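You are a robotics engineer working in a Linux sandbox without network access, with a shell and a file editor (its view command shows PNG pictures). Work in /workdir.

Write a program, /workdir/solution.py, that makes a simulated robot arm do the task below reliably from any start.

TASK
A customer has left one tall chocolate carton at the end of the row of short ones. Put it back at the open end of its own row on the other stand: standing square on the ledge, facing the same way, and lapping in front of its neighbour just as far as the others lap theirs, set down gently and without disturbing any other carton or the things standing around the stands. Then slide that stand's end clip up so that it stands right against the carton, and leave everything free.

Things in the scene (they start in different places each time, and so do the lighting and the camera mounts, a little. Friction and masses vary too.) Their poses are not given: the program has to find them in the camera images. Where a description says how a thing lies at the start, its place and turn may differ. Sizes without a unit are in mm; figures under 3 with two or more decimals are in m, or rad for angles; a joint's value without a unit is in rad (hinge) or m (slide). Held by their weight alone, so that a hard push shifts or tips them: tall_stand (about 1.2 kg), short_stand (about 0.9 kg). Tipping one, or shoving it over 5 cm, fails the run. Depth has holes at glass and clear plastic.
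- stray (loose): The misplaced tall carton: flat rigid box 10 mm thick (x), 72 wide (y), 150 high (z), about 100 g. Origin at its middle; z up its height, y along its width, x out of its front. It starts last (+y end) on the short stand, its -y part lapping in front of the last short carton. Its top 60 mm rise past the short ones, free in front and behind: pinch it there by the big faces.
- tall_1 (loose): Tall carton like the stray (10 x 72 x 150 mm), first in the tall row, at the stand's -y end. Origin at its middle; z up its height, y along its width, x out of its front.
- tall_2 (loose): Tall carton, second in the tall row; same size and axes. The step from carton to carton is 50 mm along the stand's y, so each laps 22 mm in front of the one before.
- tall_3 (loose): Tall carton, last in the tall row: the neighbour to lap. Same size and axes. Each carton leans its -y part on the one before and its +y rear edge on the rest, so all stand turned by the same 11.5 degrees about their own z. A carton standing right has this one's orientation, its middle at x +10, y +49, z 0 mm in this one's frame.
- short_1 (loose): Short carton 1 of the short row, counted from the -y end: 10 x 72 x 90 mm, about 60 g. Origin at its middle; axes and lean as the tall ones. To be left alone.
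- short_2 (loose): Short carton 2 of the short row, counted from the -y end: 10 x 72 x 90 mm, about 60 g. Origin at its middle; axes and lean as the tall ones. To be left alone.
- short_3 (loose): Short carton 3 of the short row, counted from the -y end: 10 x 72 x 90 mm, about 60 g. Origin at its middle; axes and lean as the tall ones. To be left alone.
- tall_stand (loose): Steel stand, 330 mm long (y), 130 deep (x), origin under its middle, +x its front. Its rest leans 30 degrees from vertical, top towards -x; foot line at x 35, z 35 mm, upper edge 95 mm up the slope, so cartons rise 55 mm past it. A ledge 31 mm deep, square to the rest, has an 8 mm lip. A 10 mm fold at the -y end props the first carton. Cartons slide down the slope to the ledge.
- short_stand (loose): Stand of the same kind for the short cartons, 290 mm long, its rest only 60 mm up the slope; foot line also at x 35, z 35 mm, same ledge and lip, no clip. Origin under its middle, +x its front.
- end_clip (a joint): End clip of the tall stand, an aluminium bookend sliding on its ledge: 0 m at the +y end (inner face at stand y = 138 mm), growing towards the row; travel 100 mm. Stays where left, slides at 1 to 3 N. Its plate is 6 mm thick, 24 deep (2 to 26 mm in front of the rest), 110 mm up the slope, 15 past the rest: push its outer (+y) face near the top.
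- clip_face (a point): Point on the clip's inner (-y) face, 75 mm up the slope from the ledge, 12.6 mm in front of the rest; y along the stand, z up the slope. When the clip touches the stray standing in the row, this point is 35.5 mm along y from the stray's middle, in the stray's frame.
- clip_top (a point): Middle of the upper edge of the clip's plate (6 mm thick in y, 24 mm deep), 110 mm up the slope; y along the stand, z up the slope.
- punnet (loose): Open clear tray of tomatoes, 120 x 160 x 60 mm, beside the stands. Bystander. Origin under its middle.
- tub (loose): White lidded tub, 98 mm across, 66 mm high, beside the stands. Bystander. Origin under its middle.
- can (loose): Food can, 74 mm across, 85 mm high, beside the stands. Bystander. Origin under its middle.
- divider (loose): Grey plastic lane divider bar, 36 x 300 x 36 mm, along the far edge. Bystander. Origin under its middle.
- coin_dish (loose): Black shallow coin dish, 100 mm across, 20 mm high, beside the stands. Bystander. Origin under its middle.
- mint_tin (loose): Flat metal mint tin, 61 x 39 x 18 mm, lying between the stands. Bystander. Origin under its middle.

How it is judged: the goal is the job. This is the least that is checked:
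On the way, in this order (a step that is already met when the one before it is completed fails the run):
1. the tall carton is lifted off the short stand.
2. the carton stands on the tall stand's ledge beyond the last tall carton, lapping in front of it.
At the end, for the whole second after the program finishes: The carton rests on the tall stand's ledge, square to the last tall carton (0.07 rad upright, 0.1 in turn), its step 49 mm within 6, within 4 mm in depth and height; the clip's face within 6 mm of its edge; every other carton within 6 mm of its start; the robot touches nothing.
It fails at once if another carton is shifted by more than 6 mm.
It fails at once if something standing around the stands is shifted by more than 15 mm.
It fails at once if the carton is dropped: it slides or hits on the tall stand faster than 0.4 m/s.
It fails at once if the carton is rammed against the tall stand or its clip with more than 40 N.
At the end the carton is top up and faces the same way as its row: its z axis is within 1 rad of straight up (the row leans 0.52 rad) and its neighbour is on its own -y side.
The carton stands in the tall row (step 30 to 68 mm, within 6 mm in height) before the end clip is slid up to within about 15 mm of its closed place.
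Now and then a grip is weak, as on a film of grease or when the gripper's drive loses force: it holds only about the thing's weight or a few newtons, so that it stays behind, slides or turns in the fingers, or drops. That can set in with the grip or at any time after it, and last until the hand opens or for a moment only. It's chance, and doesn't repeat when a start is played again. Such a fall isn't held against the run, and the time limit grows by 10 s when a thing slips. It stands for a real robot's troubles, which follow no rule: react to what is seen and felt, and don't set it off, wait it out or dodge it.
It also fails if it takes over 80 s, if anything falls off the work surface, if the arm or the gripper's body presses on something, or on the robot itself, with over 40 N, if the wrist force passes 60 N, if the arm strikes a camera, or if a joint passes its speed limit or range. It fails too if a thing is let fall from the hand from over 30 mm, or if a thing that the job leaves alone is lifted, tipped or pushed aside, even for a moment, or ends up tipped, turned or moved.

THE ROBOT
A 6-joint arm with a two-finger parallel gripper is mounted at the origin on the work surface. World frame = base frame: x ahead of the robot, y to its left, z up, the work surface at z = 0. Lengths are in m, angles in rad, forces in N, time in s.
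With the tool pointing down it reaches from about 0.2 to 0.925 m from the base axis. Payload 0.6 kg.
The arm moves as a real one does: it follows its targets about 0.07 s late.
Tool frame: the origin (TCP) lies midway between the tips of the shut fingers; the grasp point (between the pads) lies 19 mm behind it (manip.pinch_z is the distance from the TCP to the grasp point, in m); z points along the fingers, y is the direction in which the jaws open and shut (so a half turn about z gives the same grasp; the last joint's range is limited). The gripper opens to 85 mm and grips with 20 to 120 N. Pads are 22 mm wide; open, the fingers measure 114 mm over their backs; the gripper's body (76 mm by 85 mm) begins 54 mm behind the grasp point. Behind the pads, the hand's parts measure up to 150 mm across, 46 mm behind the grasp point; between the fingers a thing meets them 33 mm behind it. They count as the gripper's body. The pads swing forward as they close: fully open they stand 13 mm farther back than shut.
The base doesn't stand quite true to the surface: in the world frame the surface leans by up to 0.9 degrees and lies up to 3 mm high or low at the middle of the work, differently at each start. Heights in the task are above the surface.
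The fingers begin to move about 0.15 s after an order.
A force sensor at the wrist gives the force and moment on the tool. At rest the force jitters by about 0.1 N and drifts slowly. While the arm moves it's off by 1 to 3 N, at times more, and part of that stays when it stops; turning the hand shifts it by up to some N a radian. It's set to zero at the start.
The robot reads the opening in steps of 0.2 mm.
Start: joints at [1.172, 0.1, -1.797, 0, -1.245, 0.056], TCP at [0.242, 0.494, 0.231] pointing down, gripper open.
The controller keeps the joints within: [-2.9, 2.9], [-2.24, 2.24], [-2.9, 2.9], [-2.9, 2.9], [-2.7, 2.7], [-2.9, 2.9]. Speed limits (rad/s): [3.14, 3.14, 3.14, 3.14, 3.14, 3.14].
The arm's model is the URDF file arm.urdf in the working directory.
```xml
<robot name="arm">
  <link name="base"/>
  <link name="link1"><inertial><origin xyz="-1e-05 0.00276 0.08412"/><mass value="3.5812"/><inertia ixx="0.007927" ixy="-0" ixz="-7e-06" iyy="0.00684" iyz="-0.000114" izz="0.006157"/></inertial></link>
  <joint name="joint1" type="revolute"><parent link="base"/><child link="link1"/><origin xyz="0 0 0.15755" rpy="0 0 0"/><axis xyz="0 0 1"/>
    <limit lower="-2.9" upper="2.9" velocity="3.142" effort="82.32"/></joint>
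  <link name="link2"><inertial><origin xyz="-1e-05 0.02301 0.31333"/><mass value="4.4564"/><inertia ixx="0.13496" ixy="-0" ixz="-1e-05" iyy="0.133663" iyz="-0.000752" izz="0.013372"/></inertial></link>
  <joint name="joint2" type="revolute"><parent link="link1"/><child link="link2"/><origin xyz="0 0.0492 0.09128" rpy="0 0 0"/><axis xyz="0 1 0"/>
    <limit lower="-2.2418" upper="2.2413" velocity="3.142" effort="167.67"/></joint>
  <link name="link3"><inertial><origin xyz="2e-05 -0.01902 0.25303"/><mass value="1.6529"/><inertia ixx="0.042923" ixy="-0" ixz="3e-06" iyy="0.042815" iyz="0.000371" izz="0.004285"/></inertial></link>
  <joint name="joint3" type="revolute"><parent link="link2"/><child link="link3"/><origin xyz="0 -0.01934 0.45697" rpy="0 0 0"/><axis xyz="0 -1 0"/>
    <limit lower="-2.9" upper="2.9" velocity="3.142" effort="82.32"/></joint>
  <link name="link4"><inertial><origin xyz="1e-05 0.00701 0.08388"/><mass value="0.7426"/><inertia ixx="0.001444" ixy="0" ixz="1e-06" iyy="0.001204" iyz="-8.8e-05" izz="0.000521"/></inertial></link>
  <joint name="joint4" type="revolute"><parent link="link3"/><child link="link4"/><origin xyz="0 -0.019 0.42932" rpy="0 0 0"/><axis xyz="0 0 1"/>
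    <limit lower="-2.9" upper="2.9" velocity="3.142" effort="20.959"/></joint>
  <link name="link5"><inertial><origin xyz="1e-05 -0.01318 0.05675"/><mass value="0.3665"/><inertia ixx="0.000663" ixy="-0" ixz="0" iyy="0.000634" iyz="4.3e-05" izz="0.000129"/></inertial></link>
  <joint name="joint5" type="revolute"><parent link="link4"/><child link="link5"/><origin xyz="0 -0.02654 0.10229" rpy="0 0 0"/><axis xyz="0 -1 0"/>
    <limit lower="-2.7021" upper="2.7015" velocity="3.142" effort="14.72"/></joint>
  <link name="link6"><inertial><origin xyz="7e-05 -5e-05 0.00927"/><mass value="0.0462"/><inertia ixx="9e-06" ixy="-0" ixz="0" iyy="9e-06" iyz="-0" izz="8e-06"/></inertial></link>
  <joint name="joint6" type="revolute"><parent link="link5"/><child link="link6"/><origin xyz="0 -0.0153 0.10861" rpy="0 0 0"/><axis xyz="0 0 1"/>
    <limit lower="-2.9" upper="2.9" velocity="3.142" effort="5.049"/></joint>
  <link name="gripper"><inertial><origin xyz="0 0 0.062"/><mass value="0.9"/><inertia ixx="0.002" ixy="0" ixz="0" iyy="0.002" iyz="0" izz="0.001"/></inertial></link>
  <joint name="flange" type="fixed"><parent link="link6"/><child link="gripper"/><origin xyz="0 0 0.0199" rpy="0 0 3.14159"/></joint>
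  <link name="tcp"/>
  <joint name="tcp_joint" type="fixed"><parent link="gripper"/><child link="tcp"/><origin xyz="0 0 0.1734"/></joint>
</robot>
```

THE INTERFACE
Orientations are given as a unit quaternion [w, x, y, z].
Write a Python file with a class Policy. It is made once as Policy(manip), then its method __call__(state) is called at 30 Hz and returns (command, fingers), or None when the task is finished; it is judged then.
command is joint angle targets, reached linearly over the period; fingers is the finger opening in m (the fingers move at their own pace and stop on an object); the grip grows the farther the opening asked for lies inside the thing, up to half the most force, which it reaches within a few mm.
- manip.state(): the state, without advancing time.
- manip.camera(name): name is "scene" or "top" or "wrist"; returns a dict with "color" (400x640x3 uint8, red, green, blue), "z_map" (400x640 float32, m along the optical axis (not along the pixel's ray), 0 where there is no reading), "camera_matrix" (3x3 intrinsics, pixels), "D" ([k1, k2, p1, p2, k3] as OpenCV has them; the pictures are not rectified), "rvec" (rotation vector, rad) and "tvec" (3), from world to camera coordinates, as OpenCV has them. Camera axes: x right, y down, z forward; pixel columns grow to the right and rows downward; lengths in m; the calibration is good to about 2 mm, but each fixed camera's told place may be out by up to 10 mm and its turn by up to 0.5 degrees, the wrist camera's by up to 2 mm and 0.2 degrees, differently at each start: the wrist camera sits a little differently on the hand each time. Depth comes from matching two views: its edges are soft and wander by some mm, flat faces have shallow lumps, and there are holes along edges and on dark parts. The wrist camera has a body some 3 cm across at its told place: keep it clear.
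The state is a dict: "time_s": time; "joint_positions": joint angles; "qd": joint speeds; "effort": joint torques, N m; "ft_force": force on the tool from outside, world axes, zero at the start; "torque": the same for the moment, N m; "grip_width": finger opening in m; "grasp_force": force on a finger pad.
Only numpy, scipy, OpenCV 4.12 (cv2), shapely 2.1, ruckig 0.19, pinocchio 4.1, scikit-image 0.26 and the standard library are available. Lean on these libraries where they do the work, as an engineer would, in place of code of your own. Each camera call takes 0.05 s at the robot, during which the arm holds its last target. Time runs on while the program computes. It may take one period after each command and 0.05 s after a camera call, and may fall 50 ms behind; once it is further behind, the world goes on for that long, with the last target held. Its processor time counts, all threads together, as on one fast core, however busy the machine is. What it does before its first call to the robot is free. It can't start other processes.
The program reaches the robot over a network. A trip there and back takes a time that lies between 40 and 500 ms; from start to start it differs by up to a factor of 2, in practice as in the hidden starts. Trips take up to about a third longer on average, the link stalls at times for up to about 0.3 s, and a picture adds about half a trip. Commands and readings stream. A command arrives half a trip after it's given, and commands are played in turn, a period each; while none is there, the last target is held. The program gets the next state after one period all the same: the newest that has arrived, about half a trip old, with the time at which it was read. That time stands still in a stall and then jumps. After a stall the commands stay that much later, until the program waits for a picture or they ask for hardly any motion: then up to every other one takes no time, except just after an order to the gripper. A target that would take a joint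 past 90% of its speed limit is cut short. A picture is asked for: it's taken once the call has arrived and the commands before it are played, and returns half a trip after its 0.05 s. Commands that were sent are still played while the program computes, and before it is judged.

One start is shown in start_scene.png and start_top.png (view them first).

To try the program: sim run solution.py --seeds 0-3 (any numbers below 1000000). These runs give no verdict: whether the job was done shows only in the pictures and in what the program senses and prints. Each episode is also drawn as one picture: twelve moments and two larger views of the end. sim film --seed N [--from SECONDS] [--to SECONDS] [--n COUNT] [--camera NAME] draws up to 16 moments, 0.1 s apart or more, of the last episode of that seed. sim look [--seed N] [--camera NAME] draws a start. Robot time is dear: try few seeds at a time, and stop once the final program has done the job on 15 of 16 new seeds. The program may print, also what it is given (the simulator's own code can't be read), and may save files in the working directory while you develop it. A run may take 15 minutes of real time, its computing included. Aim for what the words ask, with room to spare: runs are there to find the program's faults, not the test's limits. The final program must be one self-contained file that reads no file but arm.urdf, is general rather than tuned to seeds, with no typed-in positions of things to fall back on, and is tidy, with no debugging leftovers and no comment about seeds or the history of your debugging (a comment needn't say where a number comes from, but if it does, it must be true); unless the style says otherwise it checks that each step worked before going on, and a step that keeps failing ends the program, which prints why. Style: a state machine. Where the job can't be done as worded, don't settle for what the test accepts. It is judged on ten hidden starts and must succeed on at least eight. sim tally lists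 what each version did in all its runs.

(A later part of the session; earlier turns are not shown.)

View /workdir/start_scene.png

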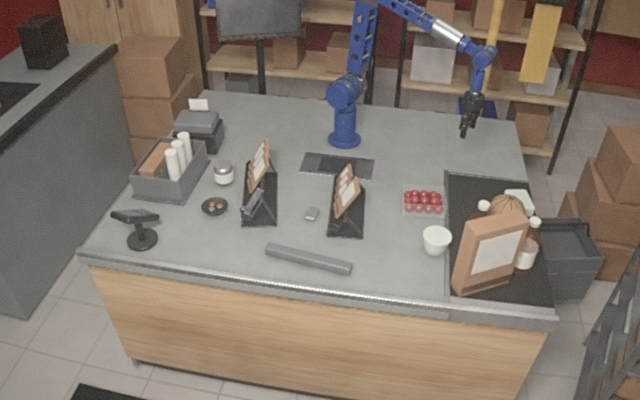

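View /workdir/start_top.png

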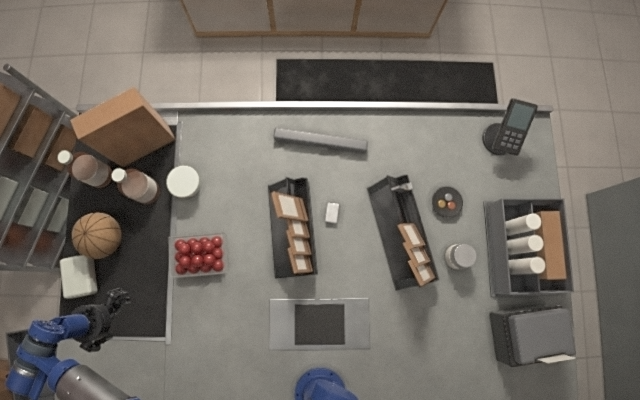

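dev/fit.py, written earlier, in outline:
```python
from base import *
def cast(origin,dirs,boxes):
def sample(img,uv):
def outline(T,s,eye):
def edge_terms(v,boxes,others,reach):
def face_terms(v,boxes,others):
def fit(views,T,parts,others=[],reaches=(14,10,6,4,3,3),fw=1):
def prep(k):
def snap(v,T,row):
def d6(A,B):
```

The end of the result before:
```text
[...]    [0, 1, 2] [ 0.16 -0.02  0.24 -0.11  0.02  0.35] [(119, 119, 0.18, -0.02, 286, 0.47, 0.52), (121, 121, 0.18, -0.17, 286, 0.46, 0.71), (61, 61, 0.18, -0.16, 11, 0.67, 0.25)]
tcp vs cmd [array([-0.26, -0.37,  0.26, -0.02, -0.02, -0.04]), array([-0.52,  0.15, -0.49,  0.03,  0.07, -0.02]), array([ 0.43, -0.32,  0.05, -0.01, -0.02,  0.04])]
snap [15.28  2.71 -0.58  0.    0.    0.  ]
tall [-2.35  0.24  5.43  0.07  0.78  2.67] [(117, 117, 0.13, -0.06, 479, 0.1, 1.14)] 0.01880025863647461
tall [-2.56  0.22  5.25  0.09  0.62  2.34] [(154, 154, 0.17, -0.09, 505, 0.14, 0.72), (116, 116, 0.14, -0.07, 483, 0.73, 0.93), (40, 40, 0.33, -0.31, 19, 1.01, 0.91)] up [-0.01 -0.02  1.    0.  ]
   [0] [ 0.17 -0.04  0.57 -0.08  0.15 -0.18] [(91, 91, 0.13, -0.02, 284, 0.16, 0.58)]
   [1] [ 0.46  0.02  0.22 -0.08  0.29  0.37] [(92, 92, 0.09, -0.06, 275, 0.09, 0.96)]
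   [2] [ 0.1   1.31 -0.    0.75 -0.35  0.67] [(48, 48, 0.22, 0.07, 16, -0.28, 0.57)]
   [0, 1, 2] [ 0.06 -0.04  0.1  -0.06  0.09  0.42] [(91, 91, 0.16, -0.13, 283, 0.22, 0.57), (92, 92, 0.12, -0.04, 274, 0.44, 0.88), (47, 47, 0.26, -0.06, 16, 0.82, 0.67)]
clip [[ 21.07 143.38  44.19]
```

```bash
cd /workdir; cat > dev/f.py <<'E'
import sys;sys.path.insert(0,'dev')
from fit import *
import pickle,glob,time
np.set_printoptions(precision=2,suppress=True,linewidth=160)
CAM=np.array([[-0.002,-0.9521,-0.3057,0.0781],[1,-0.002,-0.0004,0.003],[-0.0003,-0.3057,0.9521,-0.1428],[0,0,0,1]])
def off(v,w,back):
    T=v.T@inv(CAM);y=np.arange(-600,601)*1e-4;z=np.linspace(-.03,-.005,26)-back
    Y,Z=np.meshgrid(y,z);I=sample(v.rgb,v.project(apply(T,np.dstack([np.full(Y.shape,.011),Y,Z]))))
    G=np.median(np.linalg.norm(np.gradient(np.log(I+20),axis=1),axis=-1),axis=0)
    r=np.arange(int(w/2*1e4)-15,int(w/2*1e4)+90);s=np.arange(-35,36)
    sc=np.array([np.sqrt(G[600+k+r]*G[600+k-r]).sum() for k in s])
    from scipy.signal import find_peaks
    return s[sc.argmax()]/10,round(sc.max()/np.median(sc),2),(y[find_peaks(G,height=G.max()*.25,distance=10)[0]]*1e3).round(1),I
ims=[]
for p in sorted(glob.glob('data/g_*')):
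    r=off(prep(pickle.load(open(p,'rb'))['wrist']),.0853,.013);print(r[:3]);ims.append(r[3])
for p in sorted(glob.glob('data/l_*')):
    d=pickle.load(open(p,'rb'));print()
    for k,w,b in ((('short',0),.0853,.013),(('short',1),.0853,.013),(('short',2),.04,.003),(('tall',0),.04,.003),(('tall',1),.04,.003),(('tall',2),.003,0)):
        r=off(prep(d[k]),w,b);print(r[:3]);ims.append(r[3])
    V=[prep(d['tall',k]) for k in range(3)];row=ROWS['tall']
    F=snap(V[1],d['tall'],row);S,info=fit(V,F@SLOPE,row)
    for v in V[:2]:
        y=np.arange(1200,1600)*1e-4;Y,Z=np.meshgrid(y,np.linspace(.04,.105,40))
        I=sample(v.rgb,v.project(apply(S,np.dstack([np.full(Y.shape,.026),Y,Z]))))
        G=np.median(np.linalg.norm(np.gradient(np.log(I+20),axis=1),axis=-1),axis=0)
        from scipy.signal import find_peaks
        k=find_peaks(G,height=G.max()*.15,distance=10)[0];print('clip',y[k]*1e3,G[k]*100,apply(inv(S),v.T[:3,3]))
        ims.append(np.hstack([I,I*0,I[:,:1],I*0]))
cv2.imwrite('m.png',cv2.resize(np.vstack(ims)[...,::-1],None,fx=1,fy=2).astype(np.uint8))
E
python3 dev/f.py
```

View /workdir/m.png

```text
(np.float64(1.1), np.float32(1.77), array([-47.6, -41. ,  43.1,  44.7,  50. ]))
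(np.float64(-2.9), np.float32(1.2), array([-48.9,  43. ,  49.9]))
(np.float64(0.5), np.float32(1.48), array([-41.2,  42.1,  49.1]))
(np.float64(-0.8), np.float32(1.52), array([-49.7, -44.4,  42.7,  48. ]))

(np.float64(1.2), np.float32(1.88), array([-47.1, -42. ,  16.8,  18.8,  43.2,  44.2,  49.8]))
(np.float64(1.2), np.float32(2.1), array([-47.5, -41.9, -40.7,   6.5,  27.2,  44.2,  49.8]))
(np.float64(1.1), np.float32(1.6), array([-25.1, -20. , -18.6,  -9.9,  -8.2,  -6.9,  -2.6,  22. ,  27.6]))
(np.float64(1.1), np.float32(1.47), array([-25. , -20. ,  16.8,  21. ,  22. ,  27.5]))
(np.float64(1.1), np.float32(1.61), array([-29.6, -25. , -19.9, -18.8,  12.5,  21. ,  22. ,  27.5,  31.2,  32.2]))
(np.float64(1.1), np.float32(1.39), array([-7.3, -5.6, -0.3,  1.3,  2.4,  7.8]))
clip [130.  133.1 138.7 151.1] [6.87 3.63 6.87 1.63] [0.16 0.11 0.35]
clip [130.5 132.5 138.5 144.2 147.1] [4.28 1.76 3.04 0.68 0.65] [0.26 0.11 0.23]

(np.float64(-0.9), np.float32(1.74), array([-49.5, -44.4, -42.9,   9.9,  11.3,  19.1,  20.1,  41. ,  42.5,  47.9]))
(np.float64(-0.9), np.float32(1.65), array([-52.4, -49.5, -44.4, -43.1,   5.5,   8.9,  31.1,  35.3,  41.3,  42.5,  47.8]))
(np.float64(-0.9), np.float32(1.57), array([-27.3, -22.1,  -7.3,  -5.3,  -3.8,   0.5,  18.8,  20.2,  25.6,  51.5,  58.6]))
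(np.float64(-0.8), np.float32(1.54), array([-31.7, -27.3, -22.1, -20.6,  19. ,  20.2,  25.6,  30.5]))
(np.float64(-0.8), np.float32(1.53), array([-31.6, -27.3, -21.9, -20.8,  17.5,  20.2,  25.6,  30.3]))
(np.float64(-0.9), np.float32(1.45), array([-7.4, -2.3,  0.4,  5.8, 11.8]))
clip [135.7 138.5 139.5 140.6 143.6 148.8] [0.49 1.92 1.53 1.04 1.66 3.19] [0.16 0.11 0.36]
clip [139.6 143.4 148.9] [1.54 3.01 1.09] [0.25 0.11 0.24]
```

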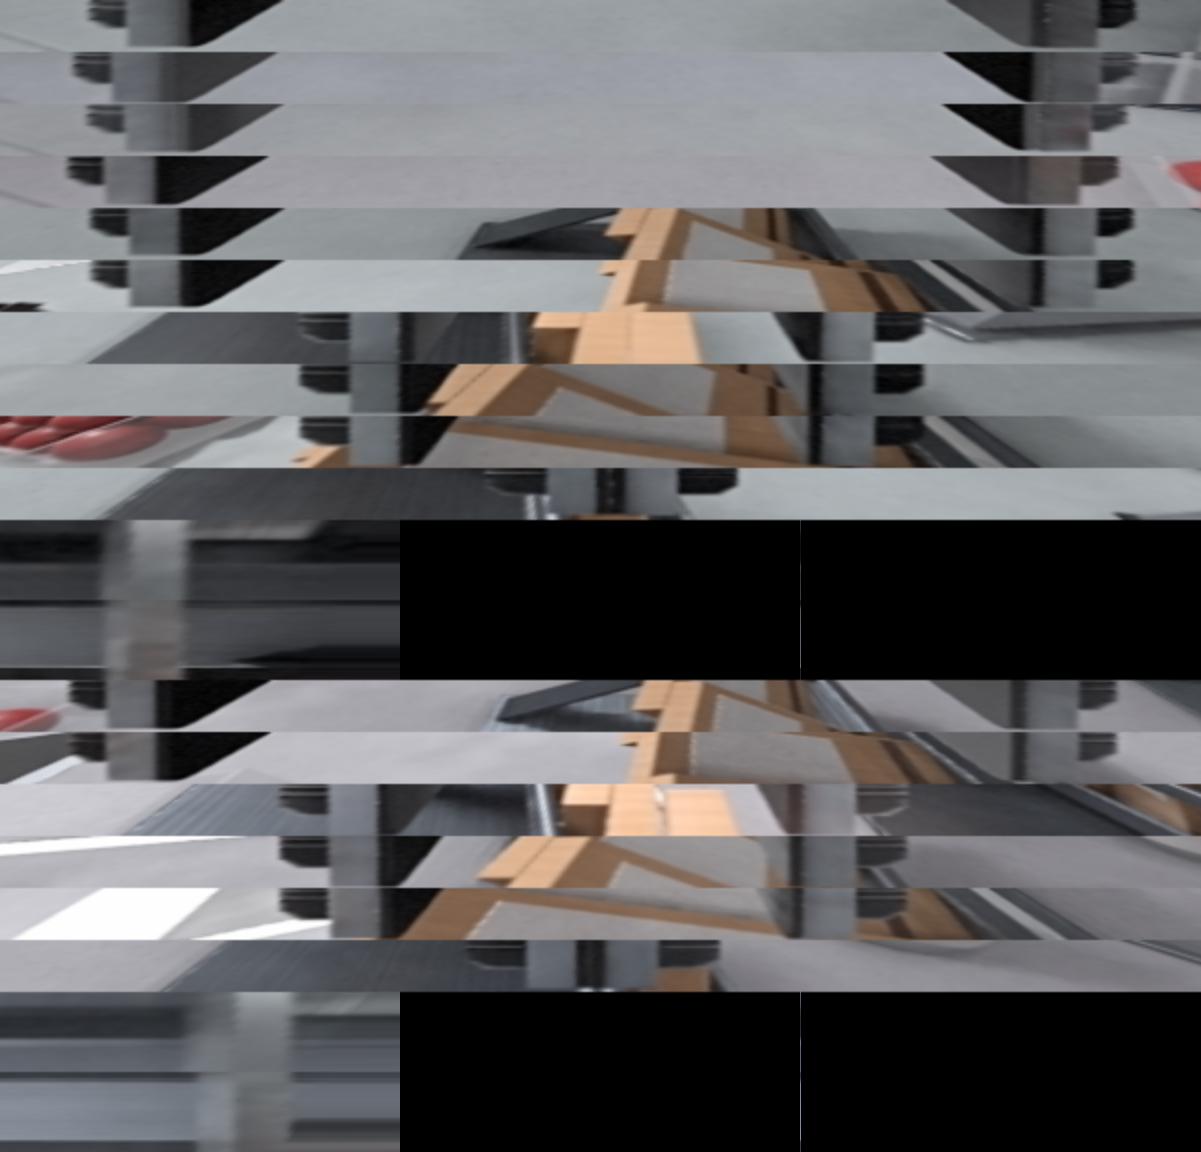

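```bash
cd /workdir; cat > solution.py <<'E'
"""Return the stray tall carton to its row, then slide the end clip up to it.

The top camera finds the two rows; the wrist camera measures the cartons by
fitting boxes of the known size to their outlines and depth. A state machine
(Policy) does the job, and each state checks its own result.

Poses are 4x4 matrices, lengths are in m. A row's "slope frame" lies on the
foot line of its stand, level with the middle of the row's last carton: x out
of the rest, y along the stand, z up the slope.
"""
from functools import cached_property

import cv2
import numpy as np
import pinocchio as pin
import ruckig
from numpy.linalg import inv, norm
from scipy.spatial import cKDTree
from scipy.spatial.transform import Rotation

PERIOD = 1 / 30


# ---------------------------------------------------------------- geometry

def pose(position=(0, 0, 0), rotvec=(0, 0, 0)):
    T = np.eye(4)
    T[:3, :3] = Rotation.from_rotvec(rotvec).as_matrix()
    T[:3, 3] = position
    return T


def shift(x=0.0, y=0.0, z=0.0):
    return pose((x, y, z))


def apply(T, points):
    return np.asarray(points) @ T[:3, :3].T + T[:3, 3]


def rotvec_of(T):
    return Rotation.from_matrix(T[:3, :3]).as_rotvec()


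def moved(T, frame, x=0.0, y=0.0, z=0.0):
    """T moved along the axes of another frame."""
    return pose(frame[:3, :3] @ (x, y, z)) @ T


TALL = np.array([0.010, 0.072, 0.150])
SHORT = np.array([0.010, 0.072, 0.090])
STEP = 0.050
TURN = np.radians(11.5)
SLOPE = pose((0.035, 0, 0.035), (0, -np.radians(30), 0))  # in the stand's frame
CLIP_THICKNESS, CLIP_FRONT, CLIP_TOP = 0.006, 0.026, 0.110
PAD_HALF_WIDTH = 0.011


def seated(y, size):
    """A carton standing in a row, in the slope frame: the box (pose, size)."""
    x = size[0] / 2 * np.cos(TURN) + size[1] / 2 * np.sin(TURN)
    return pose((x, y, size[2] / 2), (0, 0, TURN)), size


def placed(T, boxes):
    return [(T @ A, size) for A, size in boxes]


def corners(T, size=TALL):
    return apply(T, (np.array(list(np.ndindex(2, 2, 2))) - 0.5) * size)


def mismatch(A, B):
    """Farthest that a tall carton's corner lies apart in the two poses."""
    return norm(corners(A) - corners(B), axis=1).max()


TALL_ROW = [seated(i * STEP, TALL) for i in (-2, -1, 0)]
SHORT_ROW = [seated(i * STEP, SHORT) for i in (-3, -2, -1)] + [seated(0, TALL)]
ONE_CARTON = [(np.eye(4), TALL)]

# The tool pointing down a frame's z, jaws along its x, the camera on its +y side.
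DOWN = np.array([[0, 1, 0, 0], [1, 0, 0, 0], [0, 0, -1, 0], [0, 0, 0, 1.0]])
# The tool in the carton's frame: off centre, so that the rear pad misses the neighbour.
PINCH_DEPTH = 0.040
PINCH = shift(y=0.010, z=TALL[2] / 2 - PINCH_DEPTH) @ DOWN
# The shut fingers lean away from the row to push the clip, so that only their tips lead.
PUSH_LEAN = np.radians(15)
PUSHER = pose(rotvec=(-PUSH_LEAN, 0, 0)) @ DOWN @ shift(x=PAD_HALF_WIDTH)


# -------------------------------------------------------------- perception

class View:
    """One picture with its depth and the camera's pose T in the world."""

    def __init__(self, shot):
        self.color, self.depth = shot["color"], shot["z_map"]
        self.K = np.array(shot["camera_matrix"], float)
        self.D = np.array(shot["D"], float)
        self.T = inv(pose(np.ravel(shot["tvec"]), np.ravel(shot["rvec"])))
        self.limits = np.array(self.depth.shape[::-1])

    @property
    def eye(self):
        return self.T[:3, 3]

    @cached_property
    def smooth(self):
        return cv2.GaussianBlur(self.color.astype(np.float32), (0, 0), 0.7)

    @cached_property
    def nearest(self):
        """The least depth around each pixel."""
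        return cv2.erode(np.where(self.depth > 0, self.depth, np.float32(9)), np.ones((7, 7)))

    @cached_property
    def cardboard(self):
        """Mask of the pixels that have the cartons' orange-brown colour."""
        hsv = cv2.cvtColor(self.color, cv2.COLOR_RGB2HSV)
        return cv2.inRange(hsv, (5, 70, 40), (23, 255, 255)) > 0

    def lift(self, rows, cols):
        """World points of the given pixels."""
        if len(rows) == 0:
            return np.zeros((0, 3))
        pixels = np.c_[cols, rows].astype(float)[:, None]
        rays = cv2.undistortPoints(pixels, self.K, self.D)[:, 0]
        return apply(self.T, np.c_[rays, np.ones(len(rays))] * self.depth[rows, cols, None])

    def cloud(self, mask=True, stride=1):
        rows, cols = np.nonzero(((self.depth > 0) & mask)[::stride, ::stride])
        return self.lift(rows * stride, cols * stride)

    def project(self, points):
        local = apply(inv(self.T), points).reshape(-1, 3)
        pixels = cv2.projectPoints(local, np.zeros(3), np.zeros(3), self.K, self.D)[0]
        return pixels.reshape(*points.shape[:-1], 2)

    def sees(self, points):
        """Which points fall well inside the picture."""
        local, pixels = apply(inv(self.T), points), self.project(points)
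        ahead = local[:, 2] > np.maximum(0.05, norm(local[:, :2], axis=1))
        return ahead & (pixels > 4).all(1) & (pixels < self.limits - 5).all(1)

    def sample(self, image, grid):
        """The image's values at a 2-D grid of world points."""
        return cv2.remap(image, self.project(grid).astype(np.float32), None,
                         cv2.INTER_LINEAR, borderMode=cv2.BORDER_REPLICATE)

    def edge_profile(self, frame, x, ys, zs):
        """Strength, for each y, of an edge along z in the frame's plane at x."""
        Y, Z = np.meshgrid(ys, zs)
        strip = self.sample(self.smooth, apply(frame, np.dstack([np.full(Y.shape, x), Y, Z])))
        return np.median(norm(np.gradient(np.log(strip + 20), axis=1), axis=-1), axis=0)


def table_frame(view):
    """A frame whose xy plane is the work surface."""
    points = view.cloud(stride=4)
    points = points[(norm(points[:, :2], axis=1) < 0.8) & (np.abs(points[:, 2]) < 0.04)]
    A = np.c_[points[:, :2], np.ones(len(points))]
    plane = np.array([0, 0, np.median(points[:, 2])])
    for tolerance in (0.02, 0.01, 0.006, 0.004):
        on = np.abs(A @ plane - points[:, 2]) < tolerance
        plane = np.linalg.lstsq(A[on], points[on, 2], rcond=None)[0]
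    return pose((0, 0, plane[2]), (plane[1], -plane[0], 0))


def front_points(row):
    """Points on the fronts of a row's cartons, in the slope frame."""
    fronts = []
    for T, size in row:
        y, z = np.meshgrid(np.arange(0.003 - size[1] / 2, size[1] / 2, 0.006),
                           np.arange(size[2] / 2, 0.02 - size[2] / 2, -0.006))
        fronts.append(apply(T, np.c_[np.full(y.size, size[0] / 2), y.ravel(), z.ravel()]))
    return np.vstack(fronts)


def match_on_table(model, points, yaw):
    """Slide and turn the model about z onto the points (two-way ICP): misfit, pose."""
    model_tree, point_tree = cKDTree(model), cKDTree(points)
    T = pose(rotvec=(0, 0, yaw))
    T[:2, 3] = (points.mean(0) - apply(T, model).mean(0))[:2]
    for _ in range(10):
        current = apply(T, model)
        d_out, i_out = point_tree.query(current)
        d_back, i_back = model_tree.query(apply(inv(T), points))
        a = np.vstack([current, current[i_back]]) @ (1, 1j, 0)
        b = np.vstack([points[i_out], points]) @ (1, 1j, 0)
        turn = np.angle(np.vdot(a - a.mean(), b - b.mean()))
        slide = b.mean() - a.mean() * np.exp(1j * turn)
        T = pose((slide.real, slide.imag, 0), (0, 0, turn)) @ T
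    return np.sqrt(np.mean(d_out ** 2) + np.mean(d_back ** 2)), T


def find_rows(view, table):
    """Rough slope frames of the tall row and the short row, or None."""
    rows, cols = np.nonzero(view.depth > 0)
    cloud = np.zeros(view.depth.shape + (3,))
    cloud[rows, cols] = apply(inv(table), view.lift(rows, cols))
    raised = (cloud[..., 2] > 0.06) & (cloud[..., 2] < 0.22) & (norm(cloud[..., :2], axis=-1) < 0.95)
    filled = cv2.morphologyEx(np.uint8(view.cardboard & raised), cv2.MORPH_CLOSE, np.ones((13, 13)))
    count, labels, stats, _ = cv2.connectedComponentsWithStats(filled & raised)
    tall, short = [], []
    for label in range(1, count):
        if not 120 < stats[label, cv2.CC_STAT_AREA] < 4000:
            continue
        points = cloud[labels == label]
        points = points[::1 + len(points) // 500]
        along = np.linalg.svd(points[:, :2] - points[:, :2].mean(0), full_matrices=False)[2][0]
        for row, matches in ((TALL_ROW, tall), (SHORT_ROW, short)):
            model = apply(SLOPE, front_points(row)[::2])
            for quarter in (-np.pi / 2, np.pi / 2):
                misfit, T = match_on_table(model, points, np.arctan2(along[1], along[0]) + quarter)
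                if misfit < 0.024:
                    matches.append((misfit, label, table @ T @ SLOPE))
    pairs = [(t[0] + s[0], t[2], s[2]) for t in tall for s in short if t[1] != s[1]]
    return min(pairs, key=lambda pair: pair[0])[1:] if pairs else None


def snap_row(view, slope, row):
    """Shift a rough slope frame onto the cardboard in a close view."""
    model, points = front_points(row), view.cloud(view.cardboard, stride=4)
    tree = cKDTree(model)
    for reach in (0.035, 0.025, 0.02, 0.015, 0.01, 0.01, 0.008, 0.008):
        distance, index = tree.query(apply(inv(slope), points), distance_upper_bound=reach)
        near = distance < reach
        if near.any():
            slope = pose((points[near] - apply(slope, model[index[near]])).mean(0)) @ slope
    return slope


def first_hit(eye, targets, boxes):
    """Where the rays from the eye first meet a box: 1 at the target, inf if never."""
    first = np.full(len(targets), np.inf)
    for T, size in boxes:
        origin, rays = apply(inv(T), eye), (targets - eye) @ T[:3, :3] + 1e-12
        a, b = (-size / 2 - origin) / rays, (size / 2 - origin) / rays
        enter, leave = np.minimum(a, b).max(1), np.maximum(a, b).min(1)
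        first = np.where((0 < enter) & (enter < leave), np.minimum(first, enter), first)
    return first


def outline(T, size, eye):
    """Points on a box's outline as seen from the eye, with their outward normals."""
    local_eye, points, normals = apply(inv(T), eye), [], []
    for k in range(3):
        i, j = (k + 1) % 3, (k + 2) % 3
        for a, b in ((-1, -1), (-1, 1), (1, -1), (1, 1)):
            if (a * local_eye[i] > size[i] / 2) == (b * local_eye[j] > size[j] / 2):
                continue
            edge = np.zeros((max(4, int(size[k] / 0.003)), 3))
            edge[:, i], edge[:, j] = a * size[i] / 2, b * size[j] / 2
            normal = np.cross(edge[0] - local_eye, np.eye(3)[k])
            normal *= np.sign(normal @ edge[0]) / norm(normal)
            edge[:, k] = np.linspace(-1, 1, len(edge)) * (size[k] / 2 - 0.002)
            points.append(edge)
            normals.append(np.tile(normal, (len(edge), 1)))
    return apply(T, np.vstack(points)), np.vstack(normals) @ T[:3, :3].T


NO_TERMS = np.zeros((0, 3)), np.zeros((0, 3)), np.zeros(0)


def edge_terms(view, boxes, others, reach):
    """Outline points, normals, and offsets to where the cardboard ends (inf if not found).

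    The search goes `reach` pixels either way, in half pixels.
    """
    points, normals = map(np.vstack, zip(*(outline(T, size, view.eye) for T, size in boxes)))
    depth = apply(inv(view.T), points)[:, 2]
    free = view.sees(points) & np.isinf(first_hit(view.eye, points + 0.002 * normals, boxes + others))
    free &= view.sample(view.nearest, points[None])[0] > depth - 0.02
    if not free.any():
        return NO_TERMS
    points, normals = points[free], normals[free]
    steps = np.outer(depth[free] / view.K[0, 0], np.arange(-reach - 3, reach + 3.1, 0.5))
    rgb = view.sample(view.smooth, points[:, None] + normals[:, None] * steps[..., None])
    chroma = rgb[..., 0] - rgb[..., 2]
    warmth = chroma / (rgb.sum(-1) + 30)
    inside, outside = warmth[:, :-12], warmth[:, 12:]
    drop = np.where((inside > 0.07) & (outside < 0.45 * inside), chroma[:, 3:-9] - chroma[:, 9:-3], 0)
    best = drop.argmax(1)
    contrast = norm(rgb[:, 5:-7] - rgb[:, 7:-5], axis=-1) + np.abs(chroma[:, 5:-7] - chroma[:, 7:-5])
    weight = contrast ** 2 * (np.abs(np.arange(drop.shape[1]) - best[:, None]) <= 3)
    offsets = (weight * steps[:, 6:-6]).sum(1) / (weight.sum(1) + 1e-9)
    found = (drop.max(1) > 0) & (best > 0) & (best < drop.shape[1] - 1)
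    return points, normals, np.where(found, offsets, np.inf)


def face_terms(view, boxes, others):
    """Points on the visible faces, normals, and offsets to the measured surface."""
    points, normals = [], []
    for T, size in boxes:
        local_eye = apply(inv(T), view.eye)
        for k in np.nonzero(np.abs(local_eye) - size / 2 > 0.15 * norm(local_eye))[0]:
            axes = [np.linspace(-1, 1, max(1, int(s / 0.006))) * (s / 2 - 0.005) for s in size]
            axes[k] = [np.sign(local_eye[k]) * size[k] / 2]
            face = np.stack(np.meshgrid(*axes), -1).reshape(-1, 3)
            points.append(apply(T, face))
            normals.append(np.tile(T[:3, k] * np.sign(local_eye[k]), (len(face), 1)))
    points, normals = np.vstack(points), np.vstack(normals)
    free = view.sees(points) & (first_hit(view.eye, points, boxes + others) > 0.999)
    if not free.any():
        return NO_TERMS
    points, normals = points[free], normals[free]
    cols, rows = np.round(view.project(points)).astype(int).T
    gaps = view.lift(rows, cols) - points
    offsets = np.where(norm(gaps, axis=1) < 0.02, (gaps * normals).sum(1), np.inf)
    unhidden = view.depth[rows, cols] > apply(inv(view.T), points)[:, 2] - 0.02
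    return points[unhidden], normals[unhidden], offsets[unhidden]


def fit_boxes(views, T, parts, others=(), free=(1, 1, 1, 1, 1, 1)):
    """Refine the pose T of a rigid set of boxes on their outlines and depth.

    `others` are boxes that may hide them or stand behind them; `free` tells which
    shifts and turns along T's own axes are fitted. Returns the pose and the share
    of outline or of surface that agrees with it, whichever is less.
    """
    others, free = list(others), np.nonzero(free)[0]
    damping = np.array([0.02, 0.02, 0.02, 0.1, 0.1, 0.1])[free] ** -2
    for reach in (14, 10, 6, 4, 3, 3):
        boxes = placed(T, parts)
        edges = [edge_terms(view, boxes, others, reach) for view in views]
        faces = [face_terms(view, boxes, others) for view in views]
        H, g, shares = np.diag(damping), np.zeros(len(free)), []
        for terms, sigma, scale in ((edges, 0.001, 0.0003 * reach), (faces, 0.004, 0.001 + 0.0004 * reach)):
            points, normals, offsets = map(np.concatenate, zip(*terms))
            shares.append(np.sum(np.abs(offsets) < scale) / max(len(offsets), 10))
            found = np.isfinite(offsets)
            points, normals, offsets = apply(inv(T), points[found]), normals[found] @ T[:3, :3], offsets[found]
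            J = np.c_[normals, np.cross(points, normals)][:, free]
            weight = 1 / (1 + (offsets / scale) ** 2) / sigma ** 2
            H += J.T @ (J * weight[:, None])
            g += J.T @ (weight * offsets)
        change = np.zeros(6)
        change[free] = np.linalg.solve(H, g)
        T = T @ pose(change[:3], change[3:])
    return T, min(shares)


def pad_offset(view, tool, width):
    """How far off the tool's y = 0 the two pads appear to lie on average."""
    ys, spacing = np.linspace(-0.06, 0.06, 1201, retstep=True)
    swing = 0.013 * (width / 0.085) ** 2
    strength = view.edge_profile(tool, PAD_HALF_WIDTH, ys, np.linspace(-0.028, -0.008, 21) - swing)
    pad = np.arange(round((width / 2 - 0.001) / spacing), round((width / 2 + 0.009) / spacing))
    middles = np.nonzero(np.abs(ys) < 0.003)[0][:, None]
    symmetry = np.sqrt(strength[middles + pad] * strength[middles - pad]).sum(1)
    return ys[middles[symmetry.argmax(), 0]]


def find_clip(view, slope, beyond):
    """The y of the clip's inner face in the slope frame, or None."""
    x, y, z = apply(inv(slope), view.cloud(stride=2)).T
    front = (np.abs(x - CLIP_FRONT + 0.001) < 0.005) & (z > 0.04) & (z < CLIP_TOP - 0.003)
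    y = y[front & (y > beyond) & (y < beyond + 0.2)]
    if len(y) < 30:
        return None
    ys, spacing = np.linspace(-0.005, 0.005, 101, retstep=True)
    ys += np.median(y)
    strength = view.edge_profile(slope, CLIP_FRONT, ys, np.linspace(0.04, CLIP_TOP - 0.005, 40))
    across = round(CLIP_THICKNESS / spacing)
    return ys[np.argmax(strength[:-across] * strength[across:])]


# ------------------------------------------------------------------ motion

class Setback(Exception):
    """A step did not work; `retry` names the state to go on from, None to give up."""

    def __init__(self, reason, retry=None):
        super().__init__(reason)
        self.retry = retry


class Robot:
    """Arm and gripper. The motions are generators that yield one command a period."""

    JOINT_LIMITS = np.array([2.9, 2.24, 2.9, 2.9, 2.7, 2.9]) - 0.03

    def __init__(self):
        self.model = pin.buildModelFromUrdf("arm.urdf")
        self.data = self.model.createData()
        self.tcp = self.model.getFrameId("tcp")
        self.state = self.joints = self.fingers = None

    def update(self, state):
        self.state = state
        if self.joints is None:
            self.joints, self.fingers = np.array(state["joint_positions"]), state["grip_width"]

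    def forward(self, joints):
        pin.framesForwardKinematics(self.model, self.data, np.asarray(joints))
        return self.data.oMf[self.tcp].homogeneous.copy()

    def inverse(self, T, joints):
        for _ in range(100):
            error = pin.log6(pin.SE3(inv(self.forward(joints)) @ T)).vector
            if np.abs(error).max() < 1e-6:
                if (np.abs(joints) < self.JOINT_LIMITS).all():
                    return joints
                break
            J = pin.computeFrameJacobian(self.model, self.data, joints, self.tcp)
            step = J.T @ np.linalg.solve(J @ J.T + 1e-5 * np.eye(6), error)
            joints = joints + step * min(1, 0.3 / np.abs(step).max())
        raise Setback("a pose is out of the arm's reach")

    @property
    def target(self):
        return self.forward(self.joints)

    @property
    def measured(self):
        return self.forward(self.state["joint_positions"])

    @property
    def force(self):
        return np.array(self.state["ft_force"])

    @property
    def width(self):
        return self.state["grip_width"]

    def hold(self, seconds, until=lambda: False):
        """Keep the targets; returns whether `until` came true in time."""
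        for _ in range(round(seconds / PERIOD)):
            if until():
                return True
            yield self.joints, self.fingers
        return until()

    def move(self, goal, speed=0.45, until=lambda: False):
        """Take the tool straight to the goal; returns whether `until` stopped it."""
        start, joints = self.target, self.joints
        travel, turn = goal[:3, 3] - start[:3, 3], rotvec_of(inv(start) @ goal)
        length = max(norm(travel), 0.35 * norm(turn), 1e-5)
        request, timing = ruckig.InputParameter(1), ruckig.Trajectory(1)
        request.current_position, request.target_position = [0.0], [length]
        request.max_velocity, request.max_acceleration, request.max_jerk = [speed], [1.0], [5.0]
        ruckig.Ruckig(1).calculate(request, timing)
        for tick in range(1, int(timing.duration / PERIOD) + 2):
            if until():
                return True
            share = timing.at_time(min(tick * PERIOD, timing.duration))[0][0] / length
            self.joints = self.inverse(pose(share * travel) @ start @ pose(rotvec=share * turn), self.joints)
            yield self.joints, self.fingers
        return False

    def settle(self, until=lambda: False):
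        """Wait until the readings show the arm at rest at its target."""
        def arrived():
            lag = np.abs(self.state["joint_positions"] - self.joints).max()
            return lag < 0.003 and np.abs(self.state["qd"]).max() < 0.006
        yield from self.hold(1.5, lambda: until() or arrived())
        return until()

    def pressed(self, limit):
        """A test that comes true once the wrist force has changed by the limit."""
        baseline = self.force
        return lambda: norm(self.force - baseline) > limit

    def open(self, width):
        self.fingers = width
        if not (yield from self.hold(3.0, lambda: abs(self.width - width) < 0.004)):
            raise Setback("the fingers don't reach the opening asked for")

    def grip(self, thickness):
        """Close slowly on a thing, then squeeze; returns whether it is between the pads."""
        for self.fingers in np.arange(min(self.fingers, thickness + 0.008), thickness - 0.008, -0.001):
            yield self.joints, self.fingers
        self.fingers = 0.0
        yield from self.hold(1.5, lambda: self.state["grasp_force"] > 20 and self.width < thickness + 0.002)
        yield from self.hold(0.2)
        return abs(self.width - thickness) < 0.003


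# ----------------------------------------------------------------- the job

WIDE, AJAR = 0.085, 0.034       # finger openings
STANDOFF = PINCH_DEPTH + 0.045  # the tool waits this far back from the pinch
CARRY_HEIGHT = 0.205            # of the carton's lowest corner: clears the tall row
GOOD_FIT = 0.55
CLIP_GAP = 0.0004               # aimed for
CLIP_GAP_OK = 0.0012
MAX_SETBACKS = 3


class Policy:
    """The state machine. Each state is a generator that returns the next state's name."""

    def __init__(self, manip):
        self.manip, self.robot = manip, Robot()
        self.states = {state.__name__: state for state in (
            self.survey, self.measure_row, self.measure_stray, self.pinch, self.lift,
            self.carry, self.set_down, self.inspect, self.push_clip)}
        self.mount = None       # wrist camera in the tool frame, as told
        self.pad_offsets = []   # measured sideways error of that mount
        self.table = self.tall_slope = self.short_slope = None
        self.source = None      # slope frame of the stand that the stray is taken from
        self.neighbours = []    # the other cartons on that stand
        self.stray = self.goal = self.in_hand = None
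        self.clip = self.clip_gap = None
        self.push_end = None    # where the last push left the fingertip, along the stand
        self.commands = self.run()

    def __call__(self, state):
        self.robot.update(state)
        return next(self.commands, None)

    def run(self):
        name, setbacks = "survey", dict.fromkeys(self.states, 0)
        while name != "done":
            try:
                name = yield from self.states[name]()
            except Setback as setback:
                setbacks[name] += 1
                if setback.retry is None or setbacks[name] > MAX_SETBACKS:
                    print(f"Giving up in {name}: {setback}")
                    return
                print(f"{name}: {setback}; going on with {setback.retry}")
                name = setback.retry
        print("Done: the carton stands in its row with the clip against it.")

    # -- looking

    def photograph(self, calibrate=True):
        """A wrist view from rest, with the camera's sideways error taken out."""
        robot = self.robot
        yield from robot.hold(0.25)
        view = View(self.manip.camera("wrist"))
        robot.update(self.manip.state())
        if self.mount is None:
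            self.mount = inv(robot.measured) @ view.T
        tool = view.T @ inv(self.mount)
        if calibrate:
            self.pad_offsets.append(pad_offset(view, tool, robot.width))
        view.T = moved(view.T, tool, y=-np.median(self.pad_offsets))
        return view

    def look_at(self, slope, y=0.0, tilt=0.0):
        """View a row at y, from above or tilted towards its front."""
        stand = slope @ inv(SLOPE)
        aim = apply(SLOPE, (0.012, y, TALL[2] / 2))
        camera = stand @ pose(aim, (0, tilt, 0)) @ shift(z=0.30) @ pose(rotvec=(np.pi, 0, 0))
        self.robot.fingers = WIDE
        yield from self.robot.move(camera @ inv(self.mount))
        return (yield from self.photograph())

    def measure_last(self, slope, row):
        """Measure a row from above and from over its last carton: slope frame, that carton."""
        above = yield from self.look_at(slope)
        slope, quality = fit_boxes([above], snap_row(above, slope, row), row)
        if quality < GOOD_FIT:
            raise Setback("the row is not where it was expected", "survey")
        self.robot.fingers = AJAR
        yield from self.robot.move(slope @ row[-1][0] @ PINCH @ shift(z=-STANDOFF))
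        views = [above, (yield from self.photograph())]
        slope, _ = fit_boxes(views, slope, row)
        carton, quality = fit_boxes(views, slope @ row[-1][0], ONE_CARTON, placed(slope, row[:-1]))
        if quality < GOOD_FIT:
            raise Setback("the row's last carton can't be made out", "survey")
        return slope, carton

    def check_hand(self):
        """Measure how the carton sits between the pads."""
        view = yield from self.photograph(calibrate=False)
        if self.hand_empty():
            raise Setback("the carton has left the hand")
        tool = self.robot.measured
        carton, quality = fit_boxes([view], tool @ self.in_hand, ONE_CARTON, free=(0, 1, 1, 1, 0, 0))
        return inv(tool) @ carton

    def hand_empty(self):
        return self.robot.width < TALL[0] / 2

    # -- states

    def survey(self):
        """Find both rows in the top camera."""
        if self.mount is None:
            yield from self.photograph()
        view = View(self.manip.camera("top"))
        self.table = table_frame(view)
        rows = find_rows(view, self.table)
        if rows is None:
            raise Setback("the two rows are not to be seen", "survey")
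        self.tall_slope, self.short_slope = rows
        return "measure_row"

    def measure_row(self):
        """Measure the last tall carton, and from it the stray's place."""
        self.tall_slope, last = yield from self.measure_last(self.tall_slope, TALL_ROW)
        self.goal = moved(last, self.tall_slope, y=STEP)
        return "measure_stray"

    def measure_stray(self):
        self.short_slope, self.stray = yield from self.measure_last(self.short_slope, SHORT_ROW)
        self.source = self.short_slope
        return "pinch"

    def pinch(self):
        """Take the standing carton by its top, a little forward so as not to press on its row."""
        robot = self.robot
        grasp = self.stray @ shift(x=0.0007) @ PINCH
        yield from robot.move(grasp @ shift(z=-PINCH_DEPTH - 0.01), 0.2)
        yield from robot.move(grasp, 0.08)
        yield from robot.settle()
        if not (yield from robot.grip(TALL[0])):
            raise Setback("the carton is not between the pads")
        self.in_hand = inv(PINCH)
        return "lift"

    def lift(self):
        robot = self.robot
        yield from robot.move(moved(robot.target, self.source, x=0.0015, z=0.001), 0.03)
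        yield from robot.move(moved(robot.target, self.source, x=0.0005, z=0.014), 0.06)
        yield from self.check_hand()
        return "carry"

    def carry(self):
        robot = self.robot

        def raised(tool):
            lowest = apply(inv(self.table), corners(tool @ self.in_hand))[:, 2].min()
            return moved(tool, self.table, z=max(0.0, CARRY_HEIGHT - lowest))

        clear = moved(robot.target, self.source, x=0.015, z=0.015)
        hover = moved(self.goal, self.tall_slope, x=0.017, z=0.03) @ inv(self.in_hand)
        for waypoint in (clear, raised(clear), raised(hover), hover):
            if (yield from robot.move(waypoint, until=self.hand_empty)):
                raise Setback("the carton has left the hand")
        yield from self.check_hand()
        return "set_down"

    def set_down(self):
        """Lower the carton between lip and neighbour until the ledge is felt, and let go."""
        robot, slope = self.robot, self.tall_slope
        seat = self.goal @ inv(self.in_hand)
        yield from robot.move(moved(seat, slope, x=0.003, z=0.014), 0.08)
        yield from robot.move(moved(seat, slope, x=0.0025, z=0.004), 0.05)
        yield from robot.move(moved(seat, slope, x=0.001, z=0.002), 0.02)
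        yield from robot.settle()
        touched = robot.pressed(2.0)
        felt = (yield from robot.move(moved(seat, slope, x=0.001, z=-0.0015), 0.003, touched)) or (
            yield from robot.hold(0.7, touched))
        if felt:
            yield from robot.move(robot.measured, 0.02)
        yield from robot.open(AJAR)
        yield from robot.move(robot.target @ shift(z=-STANDOFF), 0.2)
        self.stray = self.goal
        return "inspect"

    def inspect(self):
        """Check the carton's place in the row and measure the clip's gap to it."""
        slope = self.tall_slope
        view = yield from self.look_at(slope, STEP + TALL[1] / 2 + (0.02 if self.push_end is None else 0), 0.35)
        self.stray, quality = fit_boxes([view], self.stray, ONE_CARTON, placed(slope, TALL_ROW))
        if quality < GOOD_FIT or mismatch(self.stray, self.goal) > 0.004:
            raise Setback("the carton doesn't stand right")
        edge = apply(inv(slope) @ self.stray, (TALL[0] / 2, TALL[1] / 2, 0))[1]
        self.clip = find_clip(view, slope, edge - 0.002)
        if self.clip is None:
            raise Setback("the clip is not to be seen", "inspect")
        self.clip_gap = self.clip - edge
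        return "done" if self.clip_gap < CLIP_GAP_OK else "push_clip"

    def push_clip(self):
        robot = self.robot

        def fingertip(y, above=0.0):
            return self.tall_slope @ shift(0.015, y, CLIP_TOP - 0.009 + above) @ PUSHER

        if self.push_end is None:
            contact = self.clip + CLIP_THICKNESS
            end = contact - self.clip_gap + 0.0035
        else:
            contact = self.push_end
            end = contact - self.clip_gap + CLIP_GAP
        start = contact + 0.007
        robot.fingers = 0.0
        yield from robot.move(fingertip(start, 0.075))
        yield from robot.open(0.0)
        yield from robot.move(fingertip(start), 0.12)
        yield from robot.move(fingertip(end), 0.025)
        yield from robot.hold(0.3)
        self.push_end = end
        yield from robot.move(fingertip(end + 0.006), 0.05)
        yield from robot.move(fingertip(end + 0.012, 0.075), 0.25)
        return "inspect"
E
cat > dev/wrap.py <<'E'

# ---- development logging
import pickle as _pk, time as _tm
np.set_printoptions(precision=2,suppress=True,linewidth=170)
def _d6(A,B):
    E=inv(A)@B;return np.r_[E[:3,3]*1e3,np.degrees(rotvec_of(E))].round(1)
_L={'st':[],'shots':[],'fits':[]}
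_fit=fit_boxes
def fit_boxes(views,T,parts,*a,**k):
    R,q=_fit(views,T,parts,*a,**k);_L['fits'].append((len(_L['shots'])-1,T,R,q,len(parts)))
    if VERB: print('   fit',len(views),len(parts),_d6(T,R),round(q,2))
    return R,q
VERB=True
class _M:
    def __init__(s,m): s.m=m
    def state(s): return s.m.state()
    def camera(s,n):
        k=s.m.camera(n);_L['shots'].append((n,k,s.m.state()));return k
_P=Policy
class Policy(_P):
    def __init__(s,m):
        super().__init__(_M(m));s.cur='';s.path='/workdir/data/r_%d.pkl'%(_tm.time()*1000);s.saved=False
        for n,f in list(s.states.items()): s.states[n]=s.wrap(n,f)
    def wrap(s,n,f):
        def g():
            s.cur=n;print('%.1f %s'%(s.robot.state['time_s'],n))
            r=yield from f()
            if n=='inspect': print('   stray-goal',_d6(s.goal,s.stray),'clip gap %.1f'%(s.clip_gap*1e3))
            if n=='measure_stray': print('   pads',np.array(s.pad_offsets)*1e3,'tall',s.tall_slope[:2,3],'short',s.short_slope[:2,3])
            return r
        return g
    def save(s):
        if s.saved: return
        s.saved=True
        _L['v']={k:v for k,v in vars(s).items() if isinstance(v,(np.ndarray,float))}
        _pk.dump(_L,open(s.path,'wb'));print(s.path)
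    def __call__(s,st):
        try: r=super().__call__(st)
        except Exception: s.save();raise
        _L['st'].append((s.cur,st,r))
        if r is None or st['time_s']>89: s.save()
        return r
E
cat > dev/go.sh <<'E'
cd /workdir; cat solution.py dev/wrap.py > dev/run.py; sim run dev/run.py --seeds $1
E
sh dev/go.sh 0
```

```text
seed 0: ran (41.61 s, 0.5 s of it while the program computed)
  peaks (forces smoothed over 0.04 s; joint_speed as a share of its limit): {'wrist_N': 6.79, 'joint_speed': 0.49}
  printed:
    0.0 survey
    0.6 measure_row
       fit 1 3 [-0.2  0.3  1.5  0.3  0.6  0.2] 0.97
       fit 2 3 [ 0.2  0.  -0.4 -0.  -0.2 -0.1] 0.97
       fit 2 1 [ 0.  -0.1  0.2 -0.  -0.  -0. ] 0.99
    5.8 measure_stray
       fit 1 4 [ 0.5 -0.8  1.5 -0.2  0.6 -0.1] 0.96
       fit 2 4 [ 0.4  0.2  0.3  0.1 -0.1 -0.2] 0.98
       fit 2 1 [-0.1 -0.   0.1 -0.1 -0.  -0.3] 1.0
       pads [1.2 1.2 1.1 1.2 1.1] tall [0.56 0.02] short [ 0.67 -0.29]
    10.1 pinch
    13.0 lift
       fit 1 1 [ 0.   1.9  0.6 -0.3  0.  -0. ] 0.91
    14.4 carry
       fit 1 1 [0.  1.4 0.1 0.  0.  0. ] 0.97
    19.0 set_down
    23.2 inspect
       fit 1 1 [-0.8  0.3  0.6 -0.1 -0.1  0.5] 0.89
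       stray-goal [-0.8  0.3  0.6 -0.1 -0.1  0.5] clip gap 45.6
    25.3 push_clip
    31.4 inspect
       fit 1 1 [ 0.1 -0.2 -0.1 -0.1  0.1  0.3] 0.89
       stray-goal [-0.8  0.1  0.6 -0.2  0.   0.8] clip gap 2.1
    33.5 push_clip
    38.0 inspect
       fit 1 1 [-0.   0.2 -0.1  0.3 -0.2 -0.5] 0.84
       stray-goal [-0.8  0.3  0.4  0.  -0.2  0.2] clip gap -0.2
    Done: the carton stands in its row with the clip against it.
    /workdir/data/r_1799214046873.pkl
seed 0 drawn, picture: /workdir/pics/film_7_0.png
1 run
```

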